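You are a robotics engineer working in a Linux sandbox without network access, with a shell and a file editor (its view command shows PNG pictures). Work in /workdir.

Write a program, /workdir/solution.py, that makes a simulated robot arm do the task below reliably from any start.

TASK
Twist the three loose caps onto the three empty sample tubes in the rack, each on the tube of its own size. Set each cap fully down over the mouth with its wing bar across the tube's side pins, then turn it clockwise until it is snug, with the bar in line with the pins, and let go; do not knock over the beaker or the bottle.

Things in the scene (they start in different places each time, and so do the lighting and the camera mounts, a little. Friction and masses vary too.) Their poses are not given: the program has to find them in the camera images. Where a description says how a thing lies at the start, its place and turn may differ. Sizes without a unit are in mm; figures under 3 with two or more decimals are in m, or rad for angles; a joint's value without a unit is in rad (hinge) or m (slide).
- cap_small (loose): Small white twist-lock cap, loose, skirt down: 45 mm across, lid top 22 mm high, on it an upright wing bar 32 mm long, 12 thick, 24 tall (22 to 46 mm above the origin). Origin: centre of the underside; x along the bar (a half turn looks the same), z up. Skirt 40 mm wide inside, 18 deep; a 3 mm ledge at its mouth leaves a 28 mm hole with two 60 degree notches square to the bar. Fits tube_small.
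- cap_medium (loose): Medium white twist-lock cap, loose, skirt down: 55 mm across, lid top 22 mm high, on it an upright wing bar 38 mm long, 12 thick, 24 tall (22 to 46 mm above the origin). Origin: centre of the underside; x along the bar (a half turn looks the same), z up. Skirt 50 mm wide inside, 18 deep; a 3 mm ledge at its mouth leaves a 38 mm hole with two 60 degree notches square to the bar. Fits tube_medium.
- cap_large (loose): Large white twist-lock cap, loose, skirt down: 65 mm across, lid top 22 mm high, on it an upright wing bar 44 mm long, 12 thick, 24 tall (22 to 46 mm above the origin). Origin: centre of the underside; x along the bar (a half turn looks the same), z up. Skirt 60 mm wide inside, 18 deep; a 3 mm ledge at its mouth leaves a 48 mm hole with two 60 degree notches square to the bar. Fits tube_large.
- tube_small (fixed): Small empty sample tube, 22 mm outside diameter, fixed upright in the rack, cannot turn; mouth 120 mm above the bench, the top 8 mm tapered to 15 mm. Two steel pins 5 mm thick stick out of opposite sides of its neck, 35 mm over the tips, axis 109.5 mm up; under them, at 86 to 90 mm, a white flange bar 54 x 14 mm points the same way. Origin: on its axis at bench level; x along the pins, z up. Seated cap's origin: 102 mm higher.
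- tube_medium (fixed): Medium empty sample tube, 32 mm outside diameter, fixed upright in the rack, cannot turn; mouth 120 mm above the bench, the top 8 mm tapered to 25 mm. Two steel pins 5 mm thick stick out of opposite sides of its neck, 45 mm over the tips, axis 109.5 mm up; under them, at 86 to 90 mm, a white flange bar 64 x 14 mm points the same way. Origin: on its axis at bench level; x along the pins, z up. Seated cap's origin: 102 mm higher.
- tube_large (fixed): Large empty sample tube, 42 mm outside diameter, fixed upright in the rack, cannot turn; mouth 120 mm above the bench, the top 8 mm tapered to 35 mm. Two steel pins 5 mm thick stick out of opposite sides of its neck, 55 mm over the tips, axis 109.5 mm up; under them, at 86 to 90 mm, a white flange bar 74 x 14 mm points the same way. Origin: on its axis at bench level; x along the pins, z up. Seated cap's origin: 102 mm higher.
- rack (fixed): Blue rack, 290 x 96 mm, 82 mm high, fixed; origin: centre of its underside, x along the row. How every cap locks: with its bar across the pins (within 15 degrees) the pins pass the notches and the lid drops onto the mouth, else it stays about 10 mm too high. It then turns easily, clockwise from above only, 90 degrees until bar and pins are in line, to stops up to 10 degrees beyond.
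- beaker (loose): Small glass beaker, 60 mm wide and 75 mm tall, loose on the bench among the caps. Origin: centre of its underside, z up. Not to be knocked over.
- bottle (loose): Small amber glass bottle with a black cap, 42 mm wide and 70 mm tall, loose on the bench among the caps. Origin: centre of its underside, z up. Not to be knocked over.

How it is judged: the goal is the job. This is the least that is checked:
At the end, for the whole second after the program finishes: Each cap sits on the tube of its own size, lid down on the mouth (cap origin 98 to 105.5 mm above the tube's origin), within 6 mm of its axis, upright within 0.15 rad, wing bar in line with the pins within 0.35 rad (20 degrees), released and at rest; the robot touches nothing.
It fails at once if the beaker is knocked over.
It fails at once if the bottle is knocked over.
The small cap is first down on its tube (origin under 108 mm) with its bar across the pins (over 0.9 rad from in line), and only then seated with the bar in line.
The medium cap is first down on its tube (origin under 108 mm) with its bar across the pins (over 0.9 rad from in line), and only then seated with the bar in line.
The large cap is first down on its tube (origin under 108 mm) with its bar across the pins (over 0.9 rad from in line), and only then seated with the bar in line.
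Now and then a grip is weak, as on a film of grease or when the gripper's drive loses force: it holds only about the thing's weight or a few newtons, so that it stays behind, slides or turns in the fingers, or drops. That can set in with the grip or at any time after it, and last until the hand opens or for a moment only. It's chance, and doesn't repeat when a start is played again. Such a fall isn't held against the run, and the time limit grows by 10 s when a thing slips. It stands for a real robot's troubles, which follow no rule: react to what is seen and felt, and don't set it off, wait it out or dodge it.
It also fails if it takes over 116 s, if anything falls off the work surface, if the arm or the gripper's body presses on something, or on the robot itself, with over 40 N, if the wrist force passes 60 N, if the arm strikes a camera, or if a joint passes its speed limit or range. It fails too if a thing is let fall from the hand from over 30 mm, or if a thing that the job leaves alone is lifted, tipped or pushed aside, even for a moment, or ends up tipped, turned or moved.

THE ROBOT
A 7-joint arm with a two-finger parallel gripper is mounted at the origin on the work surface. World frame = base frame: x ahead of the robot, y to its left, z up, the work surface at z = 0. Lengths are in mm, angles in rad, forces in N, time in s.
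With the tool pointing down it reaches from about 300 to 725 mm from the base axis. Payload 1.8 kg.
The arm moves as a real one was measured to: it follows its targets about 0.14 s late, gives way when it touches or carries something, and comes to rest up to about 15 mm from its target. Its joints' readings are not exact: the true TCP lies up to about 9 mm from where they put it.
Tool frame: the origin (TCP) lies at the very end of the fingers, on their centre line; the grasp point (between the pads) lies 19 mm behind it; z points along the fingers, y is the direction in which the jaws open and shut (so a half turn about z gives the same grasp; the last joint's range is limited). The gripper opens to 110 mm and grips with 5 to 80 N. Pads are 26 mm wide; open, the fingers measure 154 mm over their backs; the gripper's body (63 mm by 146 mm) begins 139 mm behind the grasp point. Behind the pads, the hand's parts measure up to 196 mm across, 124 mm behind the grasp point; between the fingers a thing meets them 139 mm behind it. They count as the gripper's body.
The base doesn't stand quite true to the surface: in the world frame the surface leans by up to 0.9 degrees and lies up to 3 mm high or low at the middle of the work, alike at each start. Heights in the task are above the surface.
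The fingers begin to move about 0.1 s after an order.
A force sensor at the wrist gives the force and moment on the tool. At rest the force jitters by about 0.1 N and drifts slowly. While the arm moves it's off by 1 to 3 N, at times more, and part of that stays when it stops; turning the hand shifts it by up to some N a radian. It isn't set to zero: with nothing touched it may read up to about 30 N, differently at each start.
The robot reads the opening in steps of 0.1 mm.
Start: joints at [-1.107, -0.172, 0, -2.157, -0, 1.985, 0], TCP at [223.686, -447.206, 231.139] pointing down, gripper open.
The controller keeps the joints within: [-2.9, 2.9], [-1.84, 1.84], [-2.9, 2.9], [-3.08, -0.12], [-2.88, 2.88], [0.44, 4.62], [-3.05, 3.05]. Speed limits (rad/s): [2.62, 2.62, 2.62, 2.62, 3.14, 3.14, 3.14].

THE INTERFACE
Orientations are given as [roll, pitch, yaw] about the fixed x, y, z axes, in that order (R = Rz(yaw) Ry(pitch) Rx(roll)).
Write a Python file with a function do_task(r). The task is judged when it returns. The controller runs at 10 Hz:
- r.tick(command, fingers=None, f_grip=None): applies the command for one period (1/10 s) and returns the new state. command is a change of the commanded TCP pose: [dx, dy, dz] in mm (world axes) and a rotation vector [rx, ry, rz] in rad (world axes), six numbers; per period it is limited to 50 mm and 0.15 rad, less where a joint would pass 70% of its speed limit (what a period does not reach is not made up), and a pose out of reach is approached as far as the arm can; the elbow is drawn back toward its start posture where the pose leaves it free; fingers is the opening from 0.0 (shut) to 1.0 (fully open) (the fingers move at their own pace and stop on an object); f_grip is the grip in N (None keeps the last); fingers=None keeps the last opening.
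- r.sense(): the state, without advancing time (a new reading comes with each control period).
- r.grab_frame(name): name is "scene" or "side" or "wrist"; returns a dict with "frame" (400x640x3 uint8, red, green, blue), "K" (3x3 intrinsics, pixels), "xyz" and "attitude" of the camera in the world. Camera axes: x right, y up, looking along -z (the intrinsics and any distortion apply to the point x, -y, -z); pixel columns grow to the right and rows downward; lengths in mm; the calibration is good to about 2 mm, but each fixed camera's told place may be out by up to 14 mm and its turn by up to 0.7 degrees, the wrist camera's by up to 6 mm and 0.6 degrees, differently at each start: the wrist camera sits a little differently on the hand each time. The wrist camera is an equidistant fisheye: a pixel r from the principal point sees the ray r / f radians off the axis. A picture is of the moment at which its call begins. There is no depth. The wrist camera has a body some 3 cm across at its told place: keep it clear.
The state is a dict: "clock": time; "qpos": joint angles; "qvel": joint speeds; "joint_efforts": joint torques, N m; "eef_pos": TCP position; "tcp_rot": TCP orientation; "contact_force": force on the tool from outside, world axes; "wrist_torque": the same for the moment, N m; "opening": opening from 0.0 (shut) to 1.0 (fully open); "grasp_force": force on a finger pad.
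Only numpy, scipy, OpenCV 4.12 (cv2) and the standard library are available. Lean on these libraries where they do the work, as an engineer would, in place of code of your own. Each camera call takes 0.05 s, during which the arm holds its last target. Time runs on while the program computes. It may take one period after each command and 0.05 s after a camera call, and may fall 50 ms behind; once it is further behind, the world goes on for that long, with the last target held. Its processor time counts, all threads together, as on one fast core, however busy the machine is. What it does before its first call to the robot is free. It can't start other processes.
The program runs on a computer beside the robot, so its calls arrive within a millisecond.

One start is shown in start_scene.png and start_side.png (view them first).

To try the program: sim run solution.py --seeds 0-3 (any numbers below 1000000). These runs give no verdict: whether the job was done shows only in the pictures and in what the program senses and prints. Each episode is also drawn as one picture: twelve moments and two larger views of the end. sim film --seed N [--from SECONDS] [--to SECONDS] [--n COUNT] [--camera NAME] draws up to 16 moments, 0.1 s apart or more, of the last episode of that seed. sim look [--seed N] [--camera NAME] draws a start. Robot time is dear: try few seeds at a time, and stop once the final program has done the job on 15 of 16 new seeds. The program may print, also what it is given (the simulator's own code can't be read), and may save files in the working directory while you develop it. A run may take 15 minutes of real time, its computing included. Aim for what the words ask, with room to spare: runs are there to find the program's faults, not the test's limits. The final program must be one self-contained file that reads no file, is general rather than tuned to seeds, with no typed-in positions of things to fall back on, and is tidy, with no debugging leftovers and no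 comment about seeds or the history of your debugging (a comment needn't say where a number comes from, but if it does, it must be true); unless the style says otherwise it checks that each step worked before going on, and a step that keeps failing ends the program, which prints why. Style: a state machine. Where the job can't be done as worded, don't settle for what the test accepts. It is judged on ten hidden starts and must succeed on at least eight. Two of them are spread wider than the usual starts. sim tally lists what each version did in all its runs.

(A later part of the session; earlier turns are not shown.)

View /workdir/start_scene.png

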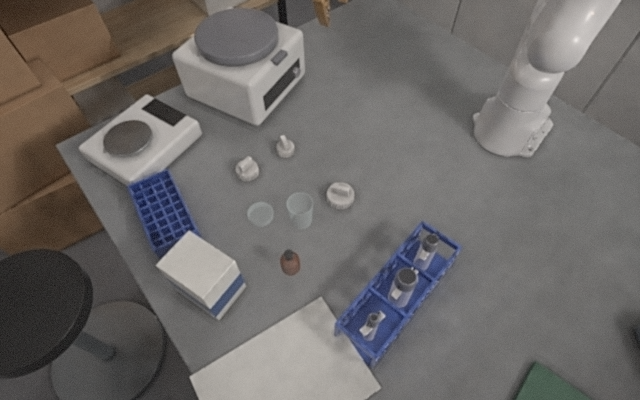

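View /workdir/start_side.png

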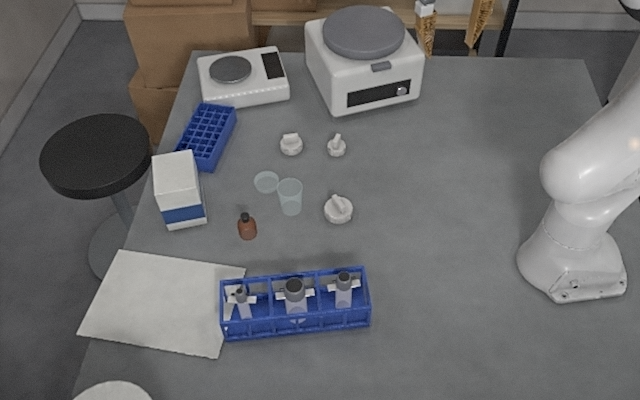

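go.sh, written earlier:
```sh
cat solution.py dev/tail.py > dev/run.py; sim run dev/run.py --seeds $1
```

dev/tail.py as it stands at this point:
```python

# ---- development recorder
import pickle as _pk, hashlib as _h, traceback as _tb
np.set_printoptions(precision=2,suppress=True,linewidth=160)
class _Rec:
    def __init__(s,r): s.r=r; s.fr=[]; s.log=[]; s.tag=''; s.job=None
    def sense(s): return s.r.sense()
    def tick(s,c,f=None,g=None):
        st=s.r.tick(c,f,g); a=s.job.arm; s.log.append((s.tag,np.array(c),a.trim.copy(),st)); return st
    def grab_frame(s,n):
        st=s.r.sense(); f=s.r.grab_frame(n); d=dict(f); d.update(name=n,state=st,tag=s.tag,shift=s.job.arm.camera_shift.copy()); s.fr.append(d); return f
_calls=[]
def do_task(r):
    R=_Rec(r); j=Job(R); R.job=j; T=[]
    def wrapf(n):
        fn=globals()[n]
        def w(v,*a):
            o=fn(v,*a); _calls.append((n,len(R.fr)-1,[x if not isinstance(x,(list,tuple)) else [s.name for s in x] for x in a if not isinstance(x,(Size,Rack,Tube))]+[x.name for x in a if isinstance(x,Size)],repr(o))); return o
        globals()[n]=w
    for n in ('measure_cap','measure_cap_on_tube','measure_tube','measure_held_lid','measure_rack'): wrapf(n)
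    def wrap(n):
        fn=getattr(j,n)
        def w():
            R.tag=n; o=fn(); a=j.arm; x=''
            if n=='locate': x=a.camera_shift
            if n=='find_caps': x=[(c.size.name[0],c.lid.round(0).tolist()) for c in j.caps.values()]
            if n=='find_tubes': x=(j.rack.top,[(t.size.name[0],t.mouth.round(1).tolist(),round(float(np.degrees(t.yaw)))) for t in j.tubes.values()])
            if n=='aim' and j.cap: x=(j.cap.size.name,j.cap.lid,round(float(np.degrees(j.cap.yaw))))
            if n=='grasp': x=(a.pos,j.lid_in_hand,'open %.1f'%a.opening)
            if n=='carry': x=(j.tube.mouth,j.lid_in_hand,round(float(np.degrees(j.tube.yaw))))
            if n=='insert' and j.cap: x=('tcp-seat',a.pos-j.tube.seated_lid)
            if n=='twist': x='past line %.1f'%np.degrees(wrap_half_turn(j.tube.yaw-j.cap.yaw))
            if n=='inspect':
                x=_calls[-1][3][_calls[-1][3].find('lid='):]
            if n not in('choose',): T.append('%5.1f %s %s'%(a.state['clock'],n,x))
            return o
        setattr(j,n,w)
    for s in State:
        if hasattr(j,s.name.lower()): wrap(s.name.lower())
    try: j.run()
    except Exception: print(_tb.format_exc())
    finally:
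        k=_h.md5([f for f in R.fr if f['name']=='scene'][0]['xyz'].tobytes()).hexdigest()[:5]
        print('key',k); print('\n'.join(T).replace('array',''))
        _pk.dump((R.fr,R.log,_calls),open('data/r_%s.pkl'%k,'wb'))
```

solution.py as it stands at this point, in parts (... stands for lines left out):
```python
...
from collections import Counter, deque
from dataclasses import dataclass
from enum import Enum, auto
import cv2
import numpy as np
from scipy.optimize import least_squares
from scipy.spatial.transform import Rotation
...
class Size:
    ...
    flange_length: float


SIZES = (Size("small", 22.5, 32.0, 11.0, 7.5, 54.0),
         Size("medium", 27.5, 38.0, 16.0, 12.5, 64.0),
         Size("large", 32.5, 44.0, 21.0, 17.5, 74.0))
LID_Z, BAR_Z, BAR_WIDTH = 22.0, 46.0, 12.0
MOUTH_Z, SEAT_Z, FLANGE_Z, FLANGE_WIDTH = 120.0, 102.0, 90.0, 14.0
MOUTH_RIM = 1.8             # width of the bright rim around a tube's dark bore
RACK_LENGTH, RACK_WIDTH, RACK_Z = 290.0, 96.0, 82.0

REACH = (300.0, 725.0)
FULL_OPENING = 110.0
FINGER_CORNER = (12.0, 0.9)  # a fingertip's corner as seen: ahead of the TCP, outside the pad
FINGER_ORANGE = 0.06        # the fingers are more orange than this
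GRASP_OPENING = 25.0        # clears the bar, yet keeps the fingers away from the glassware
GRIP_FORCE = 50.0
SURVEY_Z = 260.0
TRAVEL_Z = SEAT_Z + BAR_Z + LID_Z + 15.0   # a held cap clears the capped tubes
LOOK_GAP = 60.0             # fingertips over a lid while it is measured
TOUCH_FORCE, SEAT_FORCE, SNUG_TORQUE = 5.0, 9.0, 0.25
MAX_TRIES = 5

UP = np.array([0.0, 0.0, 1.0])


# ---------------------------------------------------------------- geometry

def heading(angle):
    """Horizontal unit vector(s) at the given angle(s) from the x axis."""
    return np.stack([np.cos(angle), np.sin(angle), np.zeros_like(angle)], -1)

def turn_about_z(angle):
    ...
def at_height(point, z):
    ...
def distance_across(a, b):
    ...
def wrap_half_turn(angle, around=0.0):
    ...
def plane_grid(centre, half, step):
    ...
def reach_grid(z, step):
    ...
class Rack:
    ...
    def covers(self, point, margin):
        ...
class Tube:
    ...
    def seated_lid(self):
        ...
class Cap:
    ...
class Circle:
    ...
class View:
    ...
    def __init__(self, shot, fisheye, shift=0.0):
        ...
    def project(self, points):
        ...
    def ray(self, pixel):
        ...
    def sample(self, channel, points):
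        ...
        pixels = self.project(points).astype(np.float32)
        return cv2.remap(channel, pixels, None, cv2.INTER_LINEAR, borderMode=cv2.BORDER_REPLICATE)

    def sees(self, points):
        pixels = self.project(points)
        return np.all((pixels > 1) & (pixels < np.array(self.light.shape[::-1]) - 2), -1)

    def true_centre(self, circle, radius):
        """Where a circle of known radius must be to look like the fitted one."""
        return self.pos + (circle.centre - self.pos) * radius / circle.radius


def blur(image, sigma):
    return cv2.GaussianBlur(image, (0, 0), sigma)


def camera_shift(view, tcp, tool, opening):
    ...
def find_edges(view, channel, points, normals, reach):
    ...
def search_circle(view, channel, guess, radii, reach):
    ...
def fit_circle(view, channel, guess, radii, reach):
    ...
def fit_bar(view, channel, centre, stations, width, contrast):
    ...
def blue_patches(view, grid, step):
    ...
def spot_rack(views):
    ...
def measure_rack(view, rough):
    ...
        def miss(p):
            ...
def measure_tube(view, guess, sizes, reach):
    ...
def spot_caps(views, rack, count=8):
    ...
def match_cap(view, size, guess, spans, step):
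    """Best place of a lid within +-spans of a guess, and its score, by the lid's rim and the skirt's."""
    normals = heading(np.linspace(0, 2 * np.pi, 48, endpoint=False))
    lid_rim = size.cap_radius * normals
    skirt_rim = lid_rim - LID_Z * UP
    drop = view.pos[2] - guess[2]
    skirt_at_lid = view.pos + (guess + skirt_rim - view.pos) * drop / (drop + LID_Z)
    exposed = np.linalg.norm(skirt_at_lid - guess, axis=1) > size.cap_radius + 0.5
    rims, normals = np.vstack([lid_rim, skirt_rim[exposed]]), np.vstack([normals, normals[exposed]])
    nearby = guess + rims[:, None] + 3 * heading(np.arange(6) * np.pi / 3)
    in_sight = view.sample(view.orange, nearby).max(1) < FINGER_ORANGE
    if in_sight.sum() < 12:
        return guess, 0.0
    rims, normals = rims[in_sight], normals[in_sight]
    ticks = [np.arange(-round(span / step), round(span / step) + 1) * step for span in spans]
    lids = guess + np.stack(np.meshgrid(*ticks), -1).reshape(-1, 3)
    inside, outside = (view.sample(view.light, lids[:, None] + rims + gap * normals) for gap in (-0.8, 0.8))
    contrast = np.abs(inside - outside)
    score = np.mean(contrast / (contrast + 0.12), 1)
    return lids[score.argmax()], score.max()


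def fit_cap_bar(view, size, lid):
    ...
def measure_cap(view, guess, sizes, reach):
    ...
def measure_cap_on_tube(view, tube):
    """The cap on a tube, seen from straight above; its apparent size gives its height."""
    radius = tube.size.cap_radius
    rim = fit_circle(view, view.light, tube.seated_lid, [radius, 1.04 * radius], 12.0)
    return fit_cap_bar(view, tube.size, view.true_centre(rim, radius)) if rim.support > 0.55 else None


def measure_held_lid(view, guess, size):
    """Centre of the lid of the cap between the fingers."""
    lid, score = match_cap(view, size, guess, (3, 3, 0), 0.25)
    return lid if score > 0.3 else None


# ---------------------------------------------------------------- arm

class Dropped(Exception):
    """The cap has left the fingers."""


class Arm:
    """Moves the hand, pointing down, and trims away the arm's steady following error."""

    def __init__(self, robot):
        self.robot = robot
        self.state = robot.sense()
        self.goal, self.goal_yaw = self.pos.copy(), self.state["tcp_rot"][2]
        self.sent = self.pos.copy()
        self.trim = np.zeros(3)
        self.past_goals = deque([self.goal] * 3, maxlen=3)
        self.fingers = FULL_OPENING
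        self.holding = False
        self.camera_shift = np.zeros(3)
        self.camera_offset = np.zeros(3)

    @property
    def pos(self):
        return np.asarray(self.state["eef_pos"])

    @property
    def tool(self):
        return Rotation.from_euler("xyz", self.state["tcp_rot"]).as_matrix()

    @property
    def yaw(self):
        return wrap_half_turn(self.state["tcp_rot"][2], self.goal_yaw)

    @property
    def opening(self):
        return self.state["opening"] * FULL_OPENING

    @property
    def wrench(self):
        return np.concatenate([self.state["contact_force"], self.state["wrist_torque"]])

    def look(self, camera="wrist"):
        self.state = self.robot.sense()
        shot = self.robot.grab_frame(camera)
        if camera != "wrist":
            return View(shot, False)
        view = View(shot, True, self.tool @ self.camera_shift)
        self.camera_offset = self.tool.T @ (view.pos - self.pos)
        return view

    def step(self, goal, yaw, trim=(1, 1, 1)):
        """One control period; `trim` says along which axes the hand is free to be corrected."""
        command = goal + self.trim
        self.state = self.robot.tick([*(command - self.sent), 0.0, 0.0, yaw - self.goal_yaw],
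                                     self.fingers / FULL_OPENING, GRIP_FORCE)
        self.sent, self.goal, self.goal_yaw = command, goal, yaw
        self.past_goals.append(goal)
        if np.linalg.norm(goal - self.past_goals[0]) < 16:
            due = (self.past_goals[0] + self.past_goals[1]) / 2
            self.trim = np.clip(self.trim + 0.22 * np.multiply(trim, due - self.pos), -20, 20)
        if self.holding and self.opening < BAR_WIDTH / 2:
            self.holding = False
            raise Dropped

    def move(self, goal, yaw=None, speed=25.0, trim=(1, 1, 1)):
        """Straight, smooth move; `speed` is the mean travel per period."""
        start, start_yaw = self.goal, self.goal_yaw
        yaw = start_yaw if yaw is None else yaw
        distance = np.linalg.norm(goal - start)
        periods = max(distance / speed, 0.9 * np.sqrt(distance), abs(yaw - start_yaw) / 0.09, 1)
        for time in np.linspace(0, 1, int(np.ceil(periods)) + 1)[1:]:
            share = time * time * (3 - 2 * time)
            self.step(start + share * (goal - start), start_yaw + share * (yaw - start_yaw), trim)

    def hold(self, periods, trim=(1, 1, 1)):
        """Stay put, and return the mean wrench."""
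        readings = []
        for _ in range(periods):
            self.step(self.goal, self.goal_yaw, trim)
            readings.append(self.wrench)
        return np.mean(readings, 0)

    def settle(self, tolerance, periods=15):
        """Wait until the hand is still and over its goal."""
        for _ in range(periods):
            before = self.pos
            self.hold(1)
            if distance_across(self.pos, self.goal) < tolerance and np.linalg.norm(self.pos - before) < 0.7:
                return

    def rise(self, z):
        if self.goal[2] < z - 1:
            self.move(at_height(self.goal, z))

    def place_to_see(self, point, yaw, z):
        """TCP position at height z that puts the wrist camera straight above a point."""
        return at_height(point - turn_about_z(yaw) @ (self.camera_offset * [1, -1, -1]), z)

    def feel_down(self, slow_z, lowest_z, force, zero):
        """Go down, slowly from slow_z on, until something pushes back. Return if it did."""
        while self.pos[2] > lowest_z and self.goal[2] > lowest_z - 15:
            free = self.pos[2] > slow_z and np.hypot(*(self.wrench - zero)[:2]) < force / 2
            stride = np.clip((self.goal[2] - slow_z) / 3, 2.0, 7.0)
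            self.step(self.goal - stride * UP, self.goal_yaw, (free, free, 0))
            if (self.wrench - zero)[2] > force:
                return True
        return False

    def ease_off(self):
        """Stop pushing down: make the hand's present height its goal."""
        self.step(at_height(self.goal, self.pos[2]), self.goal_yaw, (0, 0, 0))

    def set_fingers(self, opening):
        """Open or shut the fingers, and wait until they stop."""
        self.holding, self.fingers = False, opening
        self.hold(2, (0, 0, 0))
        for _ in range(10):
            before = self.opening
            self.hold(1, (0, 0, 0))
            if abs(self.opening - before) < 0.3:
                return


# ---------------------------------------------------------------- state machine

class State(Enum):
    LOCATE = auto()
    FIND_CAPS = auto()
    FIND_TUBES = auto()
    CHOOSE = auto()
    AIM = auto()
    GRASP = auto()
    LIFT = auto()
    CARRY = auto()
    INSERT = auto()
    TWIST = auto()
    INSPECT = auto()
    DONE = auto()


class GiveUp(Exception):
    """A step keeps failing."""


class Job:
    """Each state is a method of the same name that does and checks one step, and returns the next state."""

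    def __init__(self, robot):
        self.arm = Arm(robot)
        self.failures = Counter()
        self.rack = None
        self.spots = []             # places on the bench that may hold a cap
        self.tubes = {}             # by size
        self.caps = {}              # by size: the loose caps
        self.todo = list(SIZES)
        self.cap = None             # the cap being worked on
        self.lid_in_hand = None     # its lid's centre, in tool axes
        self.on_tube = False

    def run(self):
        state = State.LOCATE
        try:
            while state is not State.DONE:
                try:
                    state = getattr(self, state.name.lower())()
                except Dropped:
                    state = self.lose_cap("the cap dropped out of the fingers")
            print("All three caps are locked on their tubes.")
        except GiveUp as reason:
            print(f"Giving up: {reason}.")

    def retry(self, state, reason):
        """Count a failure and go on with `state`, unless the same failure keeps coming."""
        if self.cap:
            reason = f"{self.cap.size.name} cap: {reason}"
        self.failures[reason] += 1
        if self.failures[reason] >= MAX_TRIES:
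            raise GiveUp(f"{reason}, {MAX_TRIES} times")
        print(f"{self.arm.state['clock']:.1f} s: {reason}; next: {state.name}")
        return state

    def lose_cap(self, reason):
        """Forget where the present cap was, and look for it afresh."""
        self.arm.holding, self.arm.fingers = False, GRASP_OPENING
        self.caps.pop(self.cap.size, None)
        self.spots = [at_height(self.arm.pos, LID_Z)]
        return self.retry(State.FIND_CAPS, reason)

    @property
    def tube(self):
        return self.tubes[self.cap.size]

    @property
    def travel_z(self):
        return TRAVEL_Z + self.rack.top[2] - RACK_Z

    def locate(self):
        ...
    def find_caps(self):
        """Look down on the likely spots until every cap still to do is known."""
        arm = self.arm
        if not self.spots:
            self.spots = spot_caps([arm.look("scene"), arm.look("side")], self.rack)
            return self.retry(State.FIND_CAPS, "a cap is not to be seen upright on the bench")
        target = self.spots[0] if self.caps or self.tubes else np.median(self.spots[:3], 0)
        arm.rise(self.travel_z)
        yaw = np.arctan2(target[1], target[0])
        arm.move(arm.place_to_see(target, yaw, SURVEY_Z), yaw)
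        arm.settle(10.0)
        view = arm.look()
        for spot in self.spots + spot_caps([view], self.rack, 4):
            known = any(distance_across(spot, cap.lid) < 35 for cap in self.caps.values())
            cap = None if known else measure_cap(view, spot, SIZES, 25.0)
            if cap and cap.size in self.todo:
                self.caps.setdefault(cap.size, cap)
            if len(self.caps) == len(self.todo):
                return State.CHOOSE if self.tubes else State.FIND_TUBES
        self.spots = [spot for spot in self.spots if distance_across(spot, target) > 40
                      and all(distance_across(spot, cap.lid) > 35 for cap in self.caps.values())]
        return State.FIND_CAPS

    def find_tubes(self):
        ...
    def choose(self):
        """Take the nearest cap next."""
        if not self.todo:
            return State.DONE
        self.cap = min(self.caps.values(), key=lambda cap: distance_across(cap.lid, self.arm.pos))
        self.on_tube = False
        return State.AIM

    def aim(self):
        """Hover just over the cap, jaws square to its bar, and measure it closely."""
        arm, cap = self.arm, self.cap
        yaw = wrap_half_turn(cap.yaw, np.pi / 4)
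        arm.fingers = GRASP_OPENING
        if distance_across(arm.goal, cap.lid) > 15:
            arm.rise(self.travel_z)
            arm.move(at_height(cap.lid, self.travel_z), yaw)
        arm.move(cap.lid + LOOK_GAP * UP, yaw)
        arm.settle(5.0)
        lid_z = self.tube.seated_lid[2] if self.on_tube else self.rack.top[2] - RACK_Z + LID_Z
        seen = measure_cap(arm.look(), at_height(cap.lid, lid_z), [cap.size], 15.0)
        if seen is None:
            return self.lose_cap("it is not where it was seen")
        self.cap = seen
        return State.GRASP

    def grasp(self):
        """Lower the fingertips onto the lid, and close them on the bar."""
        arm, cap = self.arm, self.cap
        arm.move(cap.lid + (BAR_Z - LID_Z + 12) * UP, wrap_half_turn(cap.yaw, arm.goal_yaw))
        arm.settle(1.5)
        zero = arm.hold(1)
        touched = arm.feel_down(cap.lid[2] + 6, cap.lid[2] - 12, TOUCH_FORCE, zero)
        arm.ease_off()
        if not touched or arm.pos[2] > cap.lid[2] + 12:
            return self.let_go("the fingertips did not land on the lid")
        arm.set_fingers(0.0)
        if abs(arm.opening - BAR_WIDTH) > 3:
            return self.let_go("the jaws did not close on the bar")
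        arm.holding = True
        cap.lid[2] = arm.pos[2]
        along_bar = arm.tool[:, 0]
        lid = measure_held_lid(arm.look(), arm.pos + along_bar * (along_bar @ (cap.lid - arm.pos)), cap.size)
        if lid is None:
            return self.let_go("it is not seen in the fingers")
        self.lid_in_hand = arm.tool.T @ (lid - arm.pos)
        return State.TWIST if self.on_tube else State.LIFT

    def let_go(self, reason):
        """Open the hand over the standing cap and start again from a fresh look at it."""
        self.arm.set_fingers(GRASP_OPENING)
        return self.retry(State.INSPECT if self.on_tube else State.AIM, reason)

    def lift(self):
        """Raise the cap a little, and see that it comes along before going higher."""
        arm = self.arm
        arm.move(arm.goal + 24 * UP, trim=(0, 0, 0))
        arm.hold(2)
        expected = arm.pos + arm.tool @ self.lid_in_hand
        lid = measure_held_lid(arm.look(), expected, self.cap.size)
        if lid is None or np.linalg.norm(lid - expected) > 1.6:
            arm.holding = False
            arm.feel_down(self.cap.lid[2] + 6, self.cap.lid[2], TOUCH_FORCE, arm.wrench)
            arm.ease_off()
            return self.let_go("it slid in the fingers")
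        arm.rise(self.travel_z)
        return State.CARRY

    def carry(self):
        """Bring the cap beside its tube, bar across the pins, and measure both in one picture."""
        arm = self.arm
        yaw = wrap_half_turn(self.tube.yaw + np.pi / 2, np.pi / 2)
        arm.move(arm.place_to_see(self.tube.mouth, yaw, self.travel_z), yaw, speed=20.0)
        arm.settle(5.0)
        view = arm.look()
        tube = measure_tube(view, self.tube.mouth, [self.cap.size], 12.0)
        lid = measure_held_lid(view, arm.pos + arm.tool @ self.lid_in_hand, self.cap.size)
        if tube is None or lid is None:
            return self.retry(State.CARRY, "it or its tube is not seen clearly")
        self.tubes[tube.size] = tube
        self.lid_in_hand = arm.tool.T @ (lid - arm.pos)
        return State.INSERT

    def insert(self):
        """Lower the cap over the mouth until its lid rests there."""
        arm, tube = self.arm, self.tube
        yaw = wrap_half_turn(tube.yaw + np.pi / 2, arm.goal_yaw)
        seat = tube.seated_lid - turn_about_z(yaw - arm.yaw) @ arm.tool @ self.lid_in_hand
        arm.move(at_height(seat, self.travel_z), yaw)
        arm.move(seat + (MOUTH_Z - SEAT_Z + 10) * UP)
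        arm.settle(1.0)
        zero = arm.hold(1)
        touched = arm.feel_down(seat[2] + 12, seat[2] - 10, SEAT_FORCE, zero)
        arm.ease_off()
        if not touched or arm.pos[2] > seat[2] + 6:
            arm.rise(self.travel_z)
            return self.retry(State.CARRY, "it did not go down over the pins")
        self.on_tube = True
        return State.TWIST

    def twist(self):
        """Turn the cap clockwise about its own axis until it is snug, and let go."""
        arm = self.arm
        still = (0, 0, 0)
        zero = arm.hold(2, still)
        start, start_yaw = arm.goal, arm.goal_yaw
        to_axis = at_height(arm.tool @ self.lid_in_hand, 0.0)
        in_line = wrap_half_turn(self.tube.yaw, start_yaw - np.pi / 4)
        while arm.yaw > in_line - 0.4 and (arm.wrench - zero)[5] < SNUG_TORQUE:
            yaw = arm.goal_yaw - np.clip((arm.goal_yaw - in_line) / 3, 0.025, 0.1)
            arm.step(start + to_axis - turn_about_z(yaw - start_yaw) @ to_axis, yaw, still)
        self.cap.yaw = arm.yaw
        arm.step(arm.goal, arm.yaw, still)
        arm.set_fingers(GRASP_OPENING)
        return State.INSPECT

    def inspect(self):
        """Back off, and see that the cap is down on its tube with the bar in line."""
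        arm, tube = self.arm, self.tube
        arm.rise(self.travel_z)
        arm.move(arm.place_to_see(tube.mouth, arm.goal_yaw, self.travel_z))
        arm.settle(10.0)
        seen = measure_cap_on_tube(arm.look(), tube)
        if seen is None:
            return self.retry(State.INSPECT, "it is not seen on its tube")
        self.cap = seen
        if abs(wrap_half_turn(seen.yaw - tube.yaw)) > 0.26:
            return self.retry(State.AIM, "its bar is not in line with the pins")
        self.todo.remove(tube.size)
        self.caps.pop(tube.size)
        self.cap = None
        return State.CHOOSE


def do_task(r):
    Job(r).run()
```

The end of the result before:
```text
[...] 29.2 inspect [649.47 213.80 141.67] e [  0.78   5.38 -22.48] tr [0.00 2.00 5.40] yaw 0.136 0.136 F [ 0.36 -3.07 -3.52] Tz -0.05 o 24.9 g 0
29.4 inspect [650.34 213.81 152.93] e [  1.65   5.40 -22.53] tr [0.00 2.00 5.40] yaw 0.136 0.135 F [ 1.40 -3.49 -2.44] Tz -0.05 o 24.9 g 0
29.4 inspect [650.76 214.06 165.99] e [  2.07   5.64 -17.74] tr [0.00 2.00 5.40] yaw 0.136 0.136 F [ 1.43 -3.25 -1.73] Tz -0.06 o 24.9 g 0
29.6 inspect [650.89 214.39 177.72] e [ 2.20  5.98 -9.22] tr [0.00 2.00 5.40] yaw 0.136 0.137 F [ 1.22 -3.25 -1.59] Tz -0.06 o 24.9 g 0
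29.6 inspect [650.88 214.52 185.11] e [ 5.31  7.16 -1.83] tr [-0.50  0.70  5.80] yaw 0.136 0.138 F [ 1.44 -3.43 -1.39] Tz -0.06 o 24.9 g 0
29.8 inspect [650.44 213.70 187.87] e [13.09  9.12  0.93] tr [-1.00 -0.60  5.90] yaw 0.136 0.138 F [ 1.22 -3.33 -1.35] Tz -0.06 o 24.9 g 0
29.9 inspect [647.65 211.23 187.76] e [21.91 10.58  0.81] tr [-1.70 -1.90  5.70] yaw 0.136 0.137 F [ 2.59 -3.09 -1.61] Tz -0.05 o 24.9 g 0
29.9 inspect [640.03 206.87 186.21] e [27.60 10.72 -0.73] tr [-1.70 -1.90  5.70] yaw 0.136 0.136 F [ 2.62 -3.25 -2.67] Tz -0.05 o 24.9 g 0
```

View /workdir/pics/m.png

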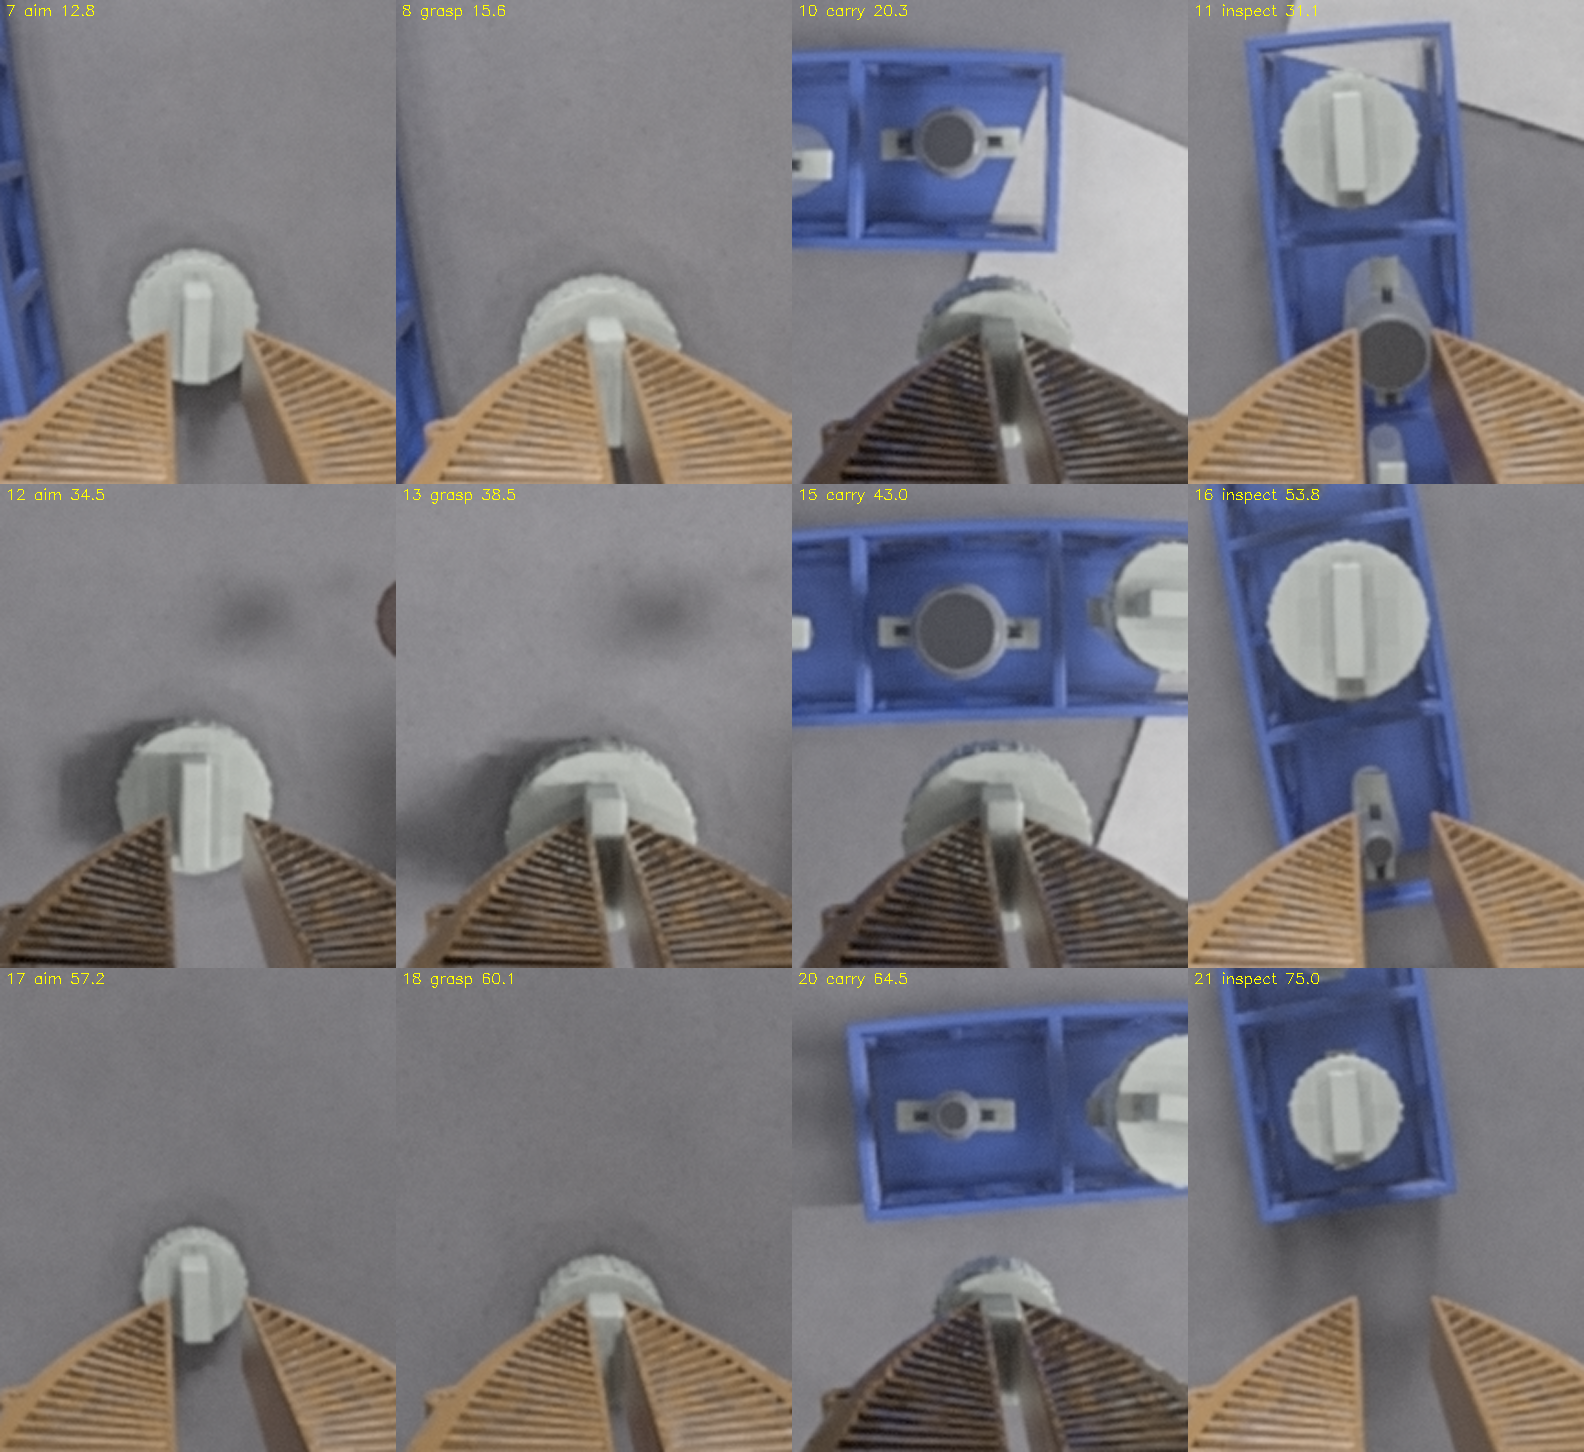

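```bash
cd /workdir; python3 - <<'E'
s=open('solution.py').read()
def rep(a,b,n=1):
    global s
    assert s.count(a)>=1,a
    s=s.replace(a,b)
rep('''    def true_centre(self, circle, radius):
        """Where a circle of known radius must be to look like the fitted one."""
        return self.pos + (circle.centre - self.pos) * radius / circle.radius
''','''    def along_sight(self, points, z):
        """The points at height z that appear where the given ones do."""
        return self.pos + (points - self.pos) * (z - self.pos[2]) / (points[..., 2:] - self.pos[2])
''')
rep('''    drop = view.pos[2] - guess[2]
    skirt_at_lid = view.pos + (guess + skirt_rim - view.pos) * drop / (drop + LID_Z)
    exposed = np.linalg.norm(skirt_at_lid - guess, axis=1) > size.cap_radius + 0.5
''','''    exposed = np.linalg.norm(view.along_sight(guess + skirt_rim, guess[2]) - guess, axis=1) > size.cap_radius + 0.5
''')
rep('''    radius = tube.size.cap_radius
    rim = fit_circle(view, view.light, tube.seated_lid, [radius, 1.04 * radius], 12.0)
    return fit_cap_bar(view, tube.size, view.true_centre(rim, radius)) if rim.support > 0.55 else None
''','''    radius = tube.size.cap_radius + CAP_RIBS
    rim = fit_circle(view, view.light, tube.seated_lid, [radius, 1.04 * radius], 12.0)
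    lid = view.pos + (rim.centre - view.pos) * radius / rim.radius
    return fit_cap_bar(view, tube.size, lid) if rim.support > 0.5 else None
''')
rep("MOUTH_Z, SEAT_Z,","CAP_RIBS = 0.4              # a cap's ribbed rim looks this much wider than its radius\nMOUTH_Z, SEAT_Z,")
rep("UP = np.array([0.0, 0.0, 1.0])\n","UP = np.array([0.0, 0.0, 1.0])\nALL_AXES, SIDEWAYS, NO_AXES = (1, 1, 1), (1, 1, 0), (0, 0, 0)\n")
a=s.index("    def step(self, goal"); b=s.index("# ---------------------------------------------------------------- state machine")
s=s[:a]+'''    def step(self, goal, yaw, free):
        """One control period. The trim adapts only at low speed, and only along the `free` axes."""
        command = goal + self.trim
        self.state = self.robot.tick([*(command - self.sent), 0.0, 0.0, yaw - self.goal_yaw],
                                     self.fingers / FULL_OPENING, GRIP_FORCE)
        self.sent, self.goal, self.goal_yaw = command, goal, yaw
        self.past_goals.append(goal)
        if distance_across(goal, self.past_goals[0]) < 16 and abs(goal[2] - self.past_goals[0][2]) < 25:
            due = (self.past_goals[0] + self.past_goals[1]) / 2     # the arm runs 1.5 periods late
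            self.trim = np.clip(self.trim + 0.22 * np.multiply(free, due - self.pos), -20, 20)
        if self.holding and self.opening < BAR_WIDTH / 3:
            raise Dropped

    def move(self, goal, yaw=None, speed=25.0, free=None):
        """Straight, smooth move; `speed` is the mean travel per period."""
        start, start_yaw = self.goal, self.goal_yaw
        yaw = start_yaw if yaw is None else yaw
        if free is None:
            free = ALL_AXES if abs(goal[2] - start[2]) < 1 else SIDEWAYS
        distance = np.linalg.norm(goal - start)
        periods = max(distance / speed, 0.9 * np.sqrt(distance), abs(yaw - start_yaw) / 0.09, 1)
        for time in np.linspace(0, 1, int(np.ceil(periods)) + 1)[1:]:
            share = time * time * (3 - 2 * time)
            self.step(start + share * (goal - start), start_yaw + share * (yaw - start_yaw), free)

    def hold(self, periods, free=NO_AXES):
        for _ in range(periods):
            self.step(self.goal, self.goal_yaw, free)

    def settle(self, tolerance, periods=12):
        """Wait until the hand is still and over its goal."""
        for _ in range(periods):
            before = self.pos
            self.hold(1, SIDEWAYS)
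            if distance_across(self.pos, self.goal) < tolerance and np.linalg.norm(self.pos - before) < 1.0:
                return

    def rise(self, z):
        if self.goal[2] < z - 1:
            self.move(at_height(self.goal, z))

    def place_to_see(self, point, yaw, z):
        """TCP position at height z that puts the wrist camera straight above a point."""
        return at_height(point - turn_about_z(yaw) @ (self.camera_offset * [1, -1, -1]), z)

    def feel_down(self, entry_z, slow_z, lowest_z, force):
        """Go down until something pushes back with `force`, and return whether it did.

        Above entry_z the hand holds back while it is off line; below slow_z it creeps.
        """
        zero = self.wrench
        while self.pos[2] > lowest_z and self.goal[2] + self.trim[2] > lowest_z - 35:
            felt = (self.wrench - zero)[:3]
            if felt[2] > force:
                return True
            stride = np.clip((self.pos[2] - slow_z) / 4, 2.2, 6.0)
            if self.pos[2] > entry_z and distance_across(self.pos, self.goal) > 1.5:
                stride = 0.8
            untouched = np.linalg.norm(felt) < 2.5
            self.step(self.goal - stride * UP, self.goal_yaw, SIDEWAYS if untouched else NO_AXES)
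        return False

    def lean(self, depth):
        """Rest on what is below: command the hand `depth` under where it is."""
        self.trim[2] = 0.0
        self.step(at_height(self.goal, self.pos[2] - depth), self.goal_yaw, NO_AXES)

    def relax(self):
        """Stop pushing sideways and twisting: make the hand's present pose its goal."""
        self.trim[:] = 0.0
        self.step(self.pos, self.yaw, NO_AXES)

    def set_fingers(self, opening):
        """Open or shut the fingers, and wait until they stop."""
        self.holding, self.fingers = False, opening
        self.hold(2)
        for _ in range(10):
            before = self.opening
            self.hold(1)
            if abs(self.opening - before) < 0.5:
                return


'''+s[b:]
rep("    LIFT = auto()\n","    LIFT = auto()\n    PUT_BACK = auto()\n")
rep("    TWIST = auto()\n","    WORK_DOWN = auto()\n    TWIST = auto()\n")
rep("    INSPECT = auto()\n","    INSPECT = auto()\n    UNSEAT = auto()\n")
rep("        self.on_tube = False\n\n    def run","""        self.after_grasp = State.LIFT
        self.snug = False           # the end of its turn was felt
        self.misses = 0             # failed tries at the tube since it was picked up

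    def run""")
rep('''        self.caps.pop(self.cap.size, None)
        self.spots''','''        self.arm.rise(self.travel_z)
        self.caps.pop(self.cap.size, None)
        self.spots''')
rep('''            known = any(distance_across(spot, cap.lid) < 35 for cap in self.caps.values())
            cap = None if known else measure_cap(view, spot, SIZES, 25.0)
''','''            known = any(distance_across(spot, cap.lid) < 35 for cap in self.caps.values())
            on_rack = self.rack.covers(view.along_sight(spot, SEAT_Z + LID_Z), -15.0)
            cap = None if known or on_rack else measure_cap(view, spot, SIZES, 25.0)
''')
rep("        self.on_tube = False\n        return State.AIM","        self.after_grasp, self.snug = State.LIFT, False\n        return State.AIM")
a=s.index("    def aim(self)"); b=s.index("def do_task")
s=s[:a]+'''    def aim(self):
        """Hover just over the cap, jaws square to its bar, and measure it closely."""
        arm, cap = self.arm, self.cap
        if self.after_grasp is State.LIFT:
            lid, yaw = at_height(cap.lid, self.bench_z + LID_Z), wrap_half_turn(cap.yaw, np.pi / 4)
        else:
            lid, yaw = cap.lid, wrap_half_turn(cap.yaw, self.tube.yaw + np.pi / 4)
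        arm.fingers = GRASP_OPENING
        if distance_across(arm.goal, lid) > 15:
            arm.rise(self.travel_z)
            arm.move(at_height(lid, self.travel_z), yaw)
        arm.move(lid + LOOK_GAP * UP, yaw)
        arm.settle(6.0)
        seen = measure_cap(arm.look(), lid, [cap.size], 15.0)
        if seen is None:
            return self.lose_cap("it is not where it was seen")
        self.cap = seen
        return State.GRASP

    def grasp(self):
        """Lower the fingertips onto the lid, and close them on the bar."""
        arm, cap = self.arm, self.cap
        arm.move(at_height(cap.lid, arm.goal[2] - 12), wrap_half_turn(cap.yaw, arm.goal_yaw))
        lid_z = cap.lid[2]
        touched = arm.feel_down(lid_z + BAR_Z - LID_Z + 3, lid_z + 4, lid_z - 12, TOUCH_FORCE)
        arm.lean(2.0)
        if not touched or arm.pos[2] > lid_z + 12:
            return self.let_go("the fingertips did not land on the lid")
        arm.set_fingers(0.0)
        if not self.grips_bar():
            return self.let_go("the jaws did not close firmly on the bar")
        cap.lid[2] = arm.pos[2]
        along_bar = arm.tool[:, 0]
        lid = measure_held_lid(arm.look(), arm.pos + along_bar * (along_bar @ (cap.lid - arm.pos)), cap.size)
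        if lid is None:
            return self.let_go("it is not seen in the fingers")
        self.lid_in_hand = arm.tool.T @ (lid - arm.pos)
        arm.holding, self.misses = True, 0
        return self.after_grasp

    def lift(self):
        """Raise the cap a little, and see that it comes along before going higher."""
        arm = self.arm
        arm.move(arm.goal + 26 * UP, free=NO_AXES)
        arm.hold(2)
        expected = arm.pos + arm.tool @ self.lid_in_hand
        lid = measure_held_lid(arm.look(), expected, self.cap.size)
        if lid is None or np.linalg.norm(lid - expected) > 1.6 or not self.grips_bar():
            return self.retry(State.PUT_BACK, "it slips in the fingers")
        arm.rise(self.travel_z)
        return State.CARRY

    def put_back(self):
        """Set the cap down where it was picked up, to grasp it anew."""
        arm, home = self.arm, self.caps[self.cap.size]
        yaw = wrap_half_turn(home.yaw, np.pi / 4)
        lid = at_height(home.lid, self.bench_z + LID_Z)
        if arm.goal[2] > lid[2] + LOOK_GAP:
            arm.move(at_height(lid, self.travel_z), yaw, speed=20.0)
            arm.settle(5.0)
            arm.move(lid + LOOK_GAP * UP)
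        arm.feel_down(np.inf, lid[2] + 10, lid[2] - 12, TOUCH_FORCE)
        arm.lean(0.0)
        arm.set_fingers(GRASP_OPENING)
        self.cap, self.after_grasp = home, State.LIFT
        return State.AIM

    def carry(self):
        """Bring the cap beside its tube, bar across the pins, and measure both in one picture."""
        arm = self.arm
        yaw = wrap_half_turn(self.tube.yaw + np.pi / 2, np.pi / 2)
        arm.move(arm.place_to_see(self.tube.mouth, yaw, self.travel_z), yaw, speed=20.0)
        arm.settle(8.0)
        view = arm.look()
        tube = measure_tube(view, self.tube.mouth, [self.cap.size], 12.0)
        if tube is None:
            return self.retry(State.CARRY, "its tube is not seen clearly")
        self.tubes[tube.size] = tube
        lid = measure_held_lid(view, arm.pos + arm.tool @ self.lid_in_hand, self.cap.size)
        if lid is None:
            return self.retry(State.PUT_BACK, "it has moved in the fingers")
        self.lid_in_hand = arm.tool.T @ (lid - arm.pos)
        return State.INSERT

    def insert(self):
        """Lower the cap over the mouth until its lid rests there."""
        arm, tube = self.arm, self.tube
        yaw = wrap_half_turn(tube.yaw + np.pi / 2, arm.goal_yaw)
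        seat = tube.seated_lid - turn_about_z(yaw - arm.yaw) @ arm.tool @ self.lid_in_hand
        arm.move(at_height(seat, self.travel_z), yaw)
        arm.settle(4.0)
        arm.feel_down(seat[2] + MOUTH_Z - SEAT_Z + 3, seat[2] + 12, seat[2] - 10, SEAT_FORCE)
        return State.TWIST if self.is_down() else self.retry(State.WORK_DOWN, "it stopped short of its seat")

    def work_down(self):
        """Rub the cap around to free it; then loosen the jaws, in case it has slid down in them."""
        arm = self.arm
        centre, yaw = arm.goal, arm.goal_yaw
        for phase in np.linspace(0, 4 * np.pi, 24):
            arm.step(centre + 8 * np.sin(phase / 4) * heading(phase), yaw + 0.12 * np.sin(1.5 * phase), NO_AXES)
        if not self.is_down():
            arm.set_fingers(BAR_WIDTH + 1.5)
            for _ in range(3):
                arm.lean(14.0)
                arm.hold(2)
            arm.set_fingers(0.0)
            arm.holding = True
        if self.is_down():
            return State.TWIST
        arm.rise(self.travel_z)
        self.misses += 1
        return self.retry(State.CARRY if self.misses < 2 else State.PUT_BACK, "it will not go down over the pins")

    def twist(self):
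        """Turn the cap clockwise until it is snug, and let go."""
        arm = self.arm
        in_line = wrap_half_turn(self.tube.yaw, arm.goal_yaw - np.pi / 4)
        stopped = self.turn_cap(in_line, in_line - 0.35)
        self.snug = stopped and arm.yaw < in_line + 0.15
        arm.relax()
        arm.set_fingers(GRASP_OPENING)
        return State.INSPECT

    def inspect(self):
        """Back off, and see that the cap is down on its tube with the bar in line."""
        arm, tube = self.arm, self.tube
        arm.rise(self.travel_z)
        arm.move(arm.place_to_see(tube.mouth, arm.goal_yaw, self.travel_z))
        arm.settle(10.0)
        seen = measure_cap_on_tube(arm.look(), tube)
        if seen is None:
            arm.move(arm.goal, arm.goal_yaw + 0.3)
            return self.retry(State.INSPECT, "it is not seen on its tube")
        self.cap = seen
        if not self.snug and seen.lid[2] > tube.seated_lid[2] + SEAT_MARGIN:
            self.after_grasp = State.UNSEAT
            return self.retry(State.AIM, "it rides on top of the pins")
        if not self.snug or abs(wrap_half_turn(seen.yaw - tube.yaw)) > 0.28:
            self.after_grasp = State.TWIST
            return self.retry(State.AIM, "it is not snug and in line yet")
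        self.todo.remove(tube.size)
        del self.caps[tube.size]
        self.cap = None
        return State.CHOOSE

    def unseat(self):
        """Turn a cap that missed the pins back across them, and lift it for another try."""
        arm = self.arm
        across = wrap_half_turn(self.tube.yaw + np.pi / 2, arm.goal_yaw + np.pi / 2)
        self.turn_cap(across, across)
        arm.relax()
        arm.move(arm.goal + 30 * UP, free=NO_AXES)
        arm.hold(2)
        if arm.goal[2] - arm.pos[2] > 18:
            arm.relax()
            return self.retry(State.TWIST, "the pins hold it after all")
        arm.rise(self.travel_z)
        return State.CARRY

    # -- shared by the states

    def grips_bar(self):
        return abs(self.arm.opening - BAR_WIDTH) < 3.5 and self.arm.state["grasp_force"] > GRIP_FORCE / 2

    def is_down(self):
        return abs(self.arm.pos[2] - self.tube.seated_lid[2]) < SEAT_MARGIN

    def turn_cap(self, slow_yaw, last_yaw):
        """Turn the held cap about its axis, pressing lightly. Return whether a stop was felt."""
        arm = self.arm
        arm.lean(6.0)
        zero = arm.wrench
        start, start_yaw = arm.goal, arm.goal_yaw
        to_axis = at_height(arm.tool @ self.lid_in_hand, 0.0)
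        sense = np.sign(last_yaw - start_yaw)
        while sense * (last_yaw - arm.goal_yaw) > 0 and arm.opening < BAR_WIDTH + 3:
            yaw = arm.goal_yaw + sense * np.clip(sense * (slow_yaw - arm.goal_yaw) / 2.5, 0.025, 0.1)
            arm.step(start + to_axis - turn_about_z(yaw - start_yaw) @ to_axis, yaw, NO_AXES)
            if -sense * (arm.wrench - zero)[5] > SNUG_TORQUE:
                return True
        return False

    def let_go(self, reason):
        """Open the hand over the standing cap, and start again from a fresh look at it."""
        self.arm.set_fingers(GRASP_OPENING)
        return self.retry(State.AIM, reason)


'''+s[b:]
rep('''    @property
    def travel_z(self):
        return TRAVEL_Z + self.rack.top[2] - RACK_Z
''','''    @property
    def bench_z(self):
        return self.rack.top[2] - RACK_Z

    @property
    def travel_z(self):
        return self.bench_z + TRAVEL_Z
''')
rep("TOUCH_FORCE, SEAT_FORCE, SNUG_TORQUE = 5.0, 9.0, 0.25","SEAT_MARGIN = 6.0           # a cap that is not down stays 10 or more too high\nTOUCH_FORCE, SEAT_FORCE, SNUG_TORQUE = 5.0, 8.0, 0.25")
rep("LID_Z + 15.0 ","LID_Z + 20.0 ")
open('solution.py','w').write(s)
t=open('dev/tail.py').read()
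t=t.replace("x='past line %.1f'%np.degrees(wrap_half_turn(j.tube.yaw-j.cap.yaw))","x='past line %.1f snug %s'%(np.degrees(wrap_half_turn(j.tube.yaw-a.yaw)),j.snug)")
t=t.replace("x=_calls[-1][3][_calls[-1][3].find('lid='):]","x=_last[0] and (_last[0].lid-j.tubes[_last[0].size].seated_lid,round(float(np.degrees(wrap_half_turn(j.tubes[_last[0].size].yaw-_last[0].yaw))),1))")
t=t.replace("_calls=[]","_calls=[];_last=[None]").replace("o=fn(v,*a);","o=fn(v,*a); _last[0]=o;")
t=t.replace("if n=='insert' and j.cap","if n in('insert','work_down') and j.cap")
open('dev/tail.py','w').write(t)
E
bash dev/go.sh 2-5
```

```text
seed 2: ran (110.24 s, 0.74 s of it while the program computed)
  peaks (forces smoothed over 0.04 s; joint_speed as a share of its limit): {'wrist_N': 15.05, 'joint_speed': 0.49}
  printed:
    20.2 s: small cap: it stopped short of its seat; next: WORK_DOWN
    24.9 s: small cap: it will not go down over the pins; next: CARRY
    30.5 s: small cap: it stopped short of its seat; next: WORK_DOWN
    35.2 s: small cap: it will not go down over the pins; next: PUT_BACK
    51.3 s: small cap: it stopped short of its seat; next: WORK_DOWN
    56.0 s: small cap: the cap dropped out of the fingers; next: FIND_CAPS
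    57.6 s: small cap: a cap is not to be seen upright on the bench; next: FIND_CAPS
    73.3 s: small cap: a cap is not to be seen upright on the bench; next: FIND_CAPS
    87.0 s: small cap: a cap is not to be seen upright on the bench; next: FIND_CAPS
    97.7 s: small cap: a cap is not to be seen upright on the bench; next: FIND_CAPS
    Giving up: small cap: a cap is not to be seen upright on the bench, 5 times.
    key f61f3
      0.1 locate [ 4.42 -1.44 -1.41]
      2.0 find_caps [('m', [415.0, -366.0, 22.0]), ('s', [486.0, -73.0, 22.0]), ('l', [587.0, -170.0, 22.0])]
      8.5 find_tubes (([551.51, 140.09,  78.03]), [('s', [544.9, 143.5, 116.0], -35), ('m', [639.3, 124.5, 116.0], -30), ('l', [455.3, 163.0, 116.0], -5)])
     11.1 aim ('small', ([487.25, -70.25,  18.03]), -74)
     13.0 grasp (([489.75, -70.66,  24.12]), ([ 2.12,  0.04, -0.01]), 'open 9.7')
     14.9 lift 
     16.8 carry (([544.64, 143.28, 116.03]), ([ 3.3 , -0.45, -0.02]), -34)
     20.2 insert ('tcp-seat', ([-0.69, -2.84,  7.55]))
     24.9 work_down ('tcp-seat', ([ 0.86, -4.27, 49.7 ]))
     26.1 carry (([544.51, 143.6 , 116.03]), ([ 2.31, -0.98, -0.01]), -35)
     30.5 insert ('tcp-seat', ([ 0.37, -2.22,  7.17]))
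     35.2 work_down ('tcp-seat', ([ 1.56, -0.66, 49.83]))
     40.1 put_back 
     41.1 aim ('small', ([494.5 , -71.25,  18.03]), -75)
     44.0 grasp (([499.69, -72.05,  24.09]), ([ 3.12,  0.01, -0.01]), 'open 9.7')
     45.9 lift 
     47.8 carry (([544.7 , 143.52, 116.03]), ([ 4.16,  0.22, -0.01]), -35)
     51.3 insert ('tcp-seat', ([-0.87, -3.04,  7.47]))
     57.5 find_caps [('m', [415.0, -366.0, 22.0]), ('l', [587.0, -170.0, 22.0])]
     57.6 find_caps [('m', [415.0, -366.0, 22.0]), ('l', [587.0, -170.0, 22.0])]
     59.9 find_caps [('m', [415.0, -366.0, 22.0]), ('l', [587.0, -170.0, 22.0])]
     62.2 find_caps [('m', [415.0, -366.0, 22.0]), ('l', [587.0, -170.0, 22.0])]
     64.2 find_caps [('m', [415.0, -366.0, 22.0]), ('l', [587.0, -170.0, 22.0])]
     66.8 find_caps [('m', [415.0, -366.0, 22.0]), ('l', [587.0, -170.0, 22.0])]
     68.7 find_caps [('m', [415.0, -366.0, 22.0]), ('l', [587.0, -170.0, 22.0])]
     71.5 find_caps [('m', [415.0, -366.0, 22.0]), ('l', [587.0, -170.0, 22.0])]
     73.2 find_caps [('m', [415.0, -366.0, 22.0]), ('l', [587.0, -170.0, 22.0])]
     73.3 find_caps [('m', [415.0, -366.0, 22.0]), ('l', [587.0, -170.0, 22.0])]
     75.9 find_caps [('m', [415.0, -366.0, 22.0]), ('l', [587.0, -170.0, 22.0])]
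     77.7 find_caps [('m', [415.0, -366.0, 22.0]), ('l', [587.0, -170.0, 22.0])]
     79.6 find_caps [('m', [415.0, -366.0, 22.0]), ('l', [587.0, -170.0, 22.0])]
     82.0 find_caps [('m', [415.0, -366.0, 22.0]), ('l', [587.0, -170.0, 22.0])]
     84.6 find_caps [('m', [415.0, -366.0, 22.0]), ('l', [587.0, -170.0, 22.0])]
     87.0 find_caps [('m', [415.0, -366.0, 22.0]), ('l', [587.0, -170.0, 22.0])]
     87.0 find_caps [('m', [415.0, -366.0, 22.0]), ('l', [587.0, -170.0, 22.0])]
     89.2 find_caps [('m', [415.0, -366.0, 22.0]), ('l', [587.0, -170.0, 22.0])]
     91.2 find_caps [('m', [415.0, -366.0, 22.0]), ('l', [587.0, -170.0, 22.0])]
     93.3 find_caps [('m', [415.0, -366.0, 22.0]), ('l', [587.0, -170.0, 22.0])]
     95.7 find_caps [('m', [415.0, -366.0, 22.0]), ('l', [587.0, -170.0, 22.0])]
     97.6 find_caps [('m', [415.0, -366.0, 22.0]), ('l', [587.0, -170.0, 22.0])]
     97.7 find_caps [('m', [415.0, -366.0, 22.0]), ('l', [587.0, -170.0, 22.0])]
     99.7 find_caps [('m', [415.0, -366.0, 22.0]), ('l', [587.0, -170.0, 22.0])]
    101.7 find_caps [('m', [415.0, -366.0, 22.0]), ('l', [587.0, -170.0, 22.0])]
    103.8 find_caps [('m', [415.0, -366.0, 22.0]), ('l', [587.0, -170.0, 22.0])]
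    106.2 find_caps [('m', [415.0, -366.0, 22.0]), ('l', [587.0, -170.0, 22.0])]
    108.7 find_caps [('m', [415.0, -366.0, 22.0]), ('l', [587.0, -170.0, 22.0])]
seed 3: ran (83.85 s)
  peaks (forces smoothed over 0.04 s; joint_speed as a share of its limit): {'wrist_N': 13.36, 'joint_speed': 0.42}
  printed:
    20.6 s: small cap: it stopped short of its seat; next: WORK_DOWN
    25.2 s: small cap: it will not go down over the pins; next: CARRY
    30.8 s: small cap: it stopped short of its seat; next: WORK_DOWN
    35.5 s: small cap: it will not go down over the pins; next: PUT_BACK
    51.7 s: small cap: it stopped short of its seat; next: WORK_DOWN
    56.4 s: small cap: it will not go down over the pins; next: CARRY
    62.0 s: small cap: it stopped short of its seat; next: WORK_DOWN
    66.7 s: small cap: it will not go down over the pins; next: PUT_BACK
    Giving up: small cap: it stopped short of its seat, 5 times.
    key 60ab9
      0.1 locate [0.03 0.15 1.85]
      1.9 find_caps [('m', [473.0, -270.0, 22.0]), ('l', [710.0, -123.0, 22.0]), ('s', [580.0, -88.0, 22.0])]
      8.4 find_tubes (([536.86, 137.22,  77.51]), [('m', [541.8, 132.5, 115.5], 3), ('s', [632.2, 142.5, 115.5], -16), ('l', [438.3, 131.9, 115.5], 26)])
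     11.1 aim ('small', ([580.  , -89.5 ,  17.51]), -60)
     12.9 grasp (([582.37, -89.41,  25.09]), ([ 2.61,  0.86, -0.03]), 'open 9.7')
     14.8 lift 
     16.6 carry (([632.44, 142.53, 115.51]), ([ 3.69,  0.06, -0.02]), -15)
     20.6 insert ('tcp-seat', ([-0.52, -3.94,  8.98]))
     25.2 work_down ('tcp-seat', ([ 0.04, -2.95, 50.14]))
     26.8 carry (([632.26, 142.35, 115.51]), ([ 2.42,  0.15, -0.  ]), -15)
     30.8 insert ('tcp-seat', ([-2.07, -2.83,  8.7 ]))
     35.5 work_down ('tcp-seat', ([ 1.21, -2.57, 50.08]))
     40.1 put_back 
     41.1 aim ('small', ([588.5 , -84.5 ,  17.51]), -60)
     44.0 grasp (([593.56, -85.24,  24.97]), ([ 4.55,  0.51, -0.01]), 'open 9.7')
     46.0 lift 
     47.8 carry (([632.38, 142.62, 115.51]), ([ 5.34, -0.46, -0.  ]), -15)
     51.7 insert ('tcp-seat', ([-0.38, -5.54,  8.82]))
     56.4 work_down ('tcp-seat', ([ 0.54, -4.63, 50.1 ]))
     57.9 carry (([632.27, 142.29, 115.51]), ([ 5.34, -0.46, -0.  ]), -15)
     62.0 insert ('tcp-seat', ([-2.28, -5.78,  8.67]))
     66.7 work_down ('tcp-seat', ([ 1.03, -5.22, 50.04]))
     71.3 put_back 
     72.3 aim ('small', ([587.5 , -82.25,  17.51]), -61)
     74.9 grasp (([592.54, -83.29,  25.14]), ([ 4.  ,  0.36, -0.01]), 'open 9.7')
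     76.8 lift 
     78.6 carry (([632.35, 142.66, 115.51]), ([4.54, 0.48, 0.  ]), -15)
seed 4: ran (29.35 s)
  peaks (forces smoothed over 0.04 s; joint_speed as a share of its limit): {'wrist_N': 1.16, 'joint_speed': 0.32}
  printed:
    8.3 s: the three tubes cannot be told apart; next: FIND_TUBES
    13.4 s: the three tubes cannot be told apart; next: FIND_TUBES
    18.3 s: the three tubes cannot be told apart; next: FIND_TUBES
    23.1 s: the three tubes cannot be told apart; next: FIND_TUBES
    Giving up: the three tubes cannot be told apart, 5 times.
    key 50f4d
      0.1 locate [-1.5   0.22 -4.22]
      1.9 find_caps [('l', [455.0, -202.0, 22.0]), ('m', [553.0, -290.0, 22.0]), ('s', [679.0, -144.0, 22.0])]
      8.3 find_tubes (([580.84, 154.48,  77.22]), [])
     13.4 find_tubes (([580.41, 154.45,  76.87]), [])
     18.3 find_tubes (([580.47, 154.53,  76.86]), [])
     23.1 find_tubes (([580.44, 154.45,  76.83]), [])
seed 5: ran (34.4 s, 0.15 s of it while the program computed)
  peaks (forces smoothed over 0.04 s; joint_speed as a share of its limit): {'wrist_N': 1.29, 'joint_speed': 0.33}
  printed:
    13.4 s: the three tubes cannot be told apart; next: FIND_TUBES
    18.5 s: the three tubes cannot be told apart; next: FIND_TUBES
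    23.4 s: the three tubes cannot be told apart; next: FIND_TUBES
    28.2 s: the three tubes cannot be told apart; next: FIND_TUBES
    Giving up: the three tubes cannot be told apart, 5 times.
    key b7f43
      0.1 locate [-4.57 -1.71 -2.6 ]
      2.5 find_caps [('s', [684.0, -192.0, 22.0]), ('l', [583.0, -194.0, 22.0])]
      4.5 find_caps [('s', [684.0, -192.0, 22.0]), ('l', [583.0, -194.0, 22.0])]
      7.2 find_caps [('s', [684.0, -192.0, 22.0]), ('l', [583.0, -194.0, 22.0]), ('m', [433.0, -114.0, 22.0])]
     13.4 find_tubes (([572.22, 174.36,  84.34]), [])
     18.5 find_tubes (([572.01, 174.77,  84.13]), [])
     23.4 find_tubes (([572.13, 174.83,  83.96]), [])
     28.2 find_tubes (([572.05, 174.78,  84.12]), [])
seed 2 drawn, picture: /workdir/pics/film_25_2.png
seed 3 drawn, picture: /workdir/pics/film_25_3.png
seed 4 drawn, picture: /workdir/pics/film_25_4.png
seed 5 drawn, picture: /workdir/pics/film_25_5.png
4 run
```

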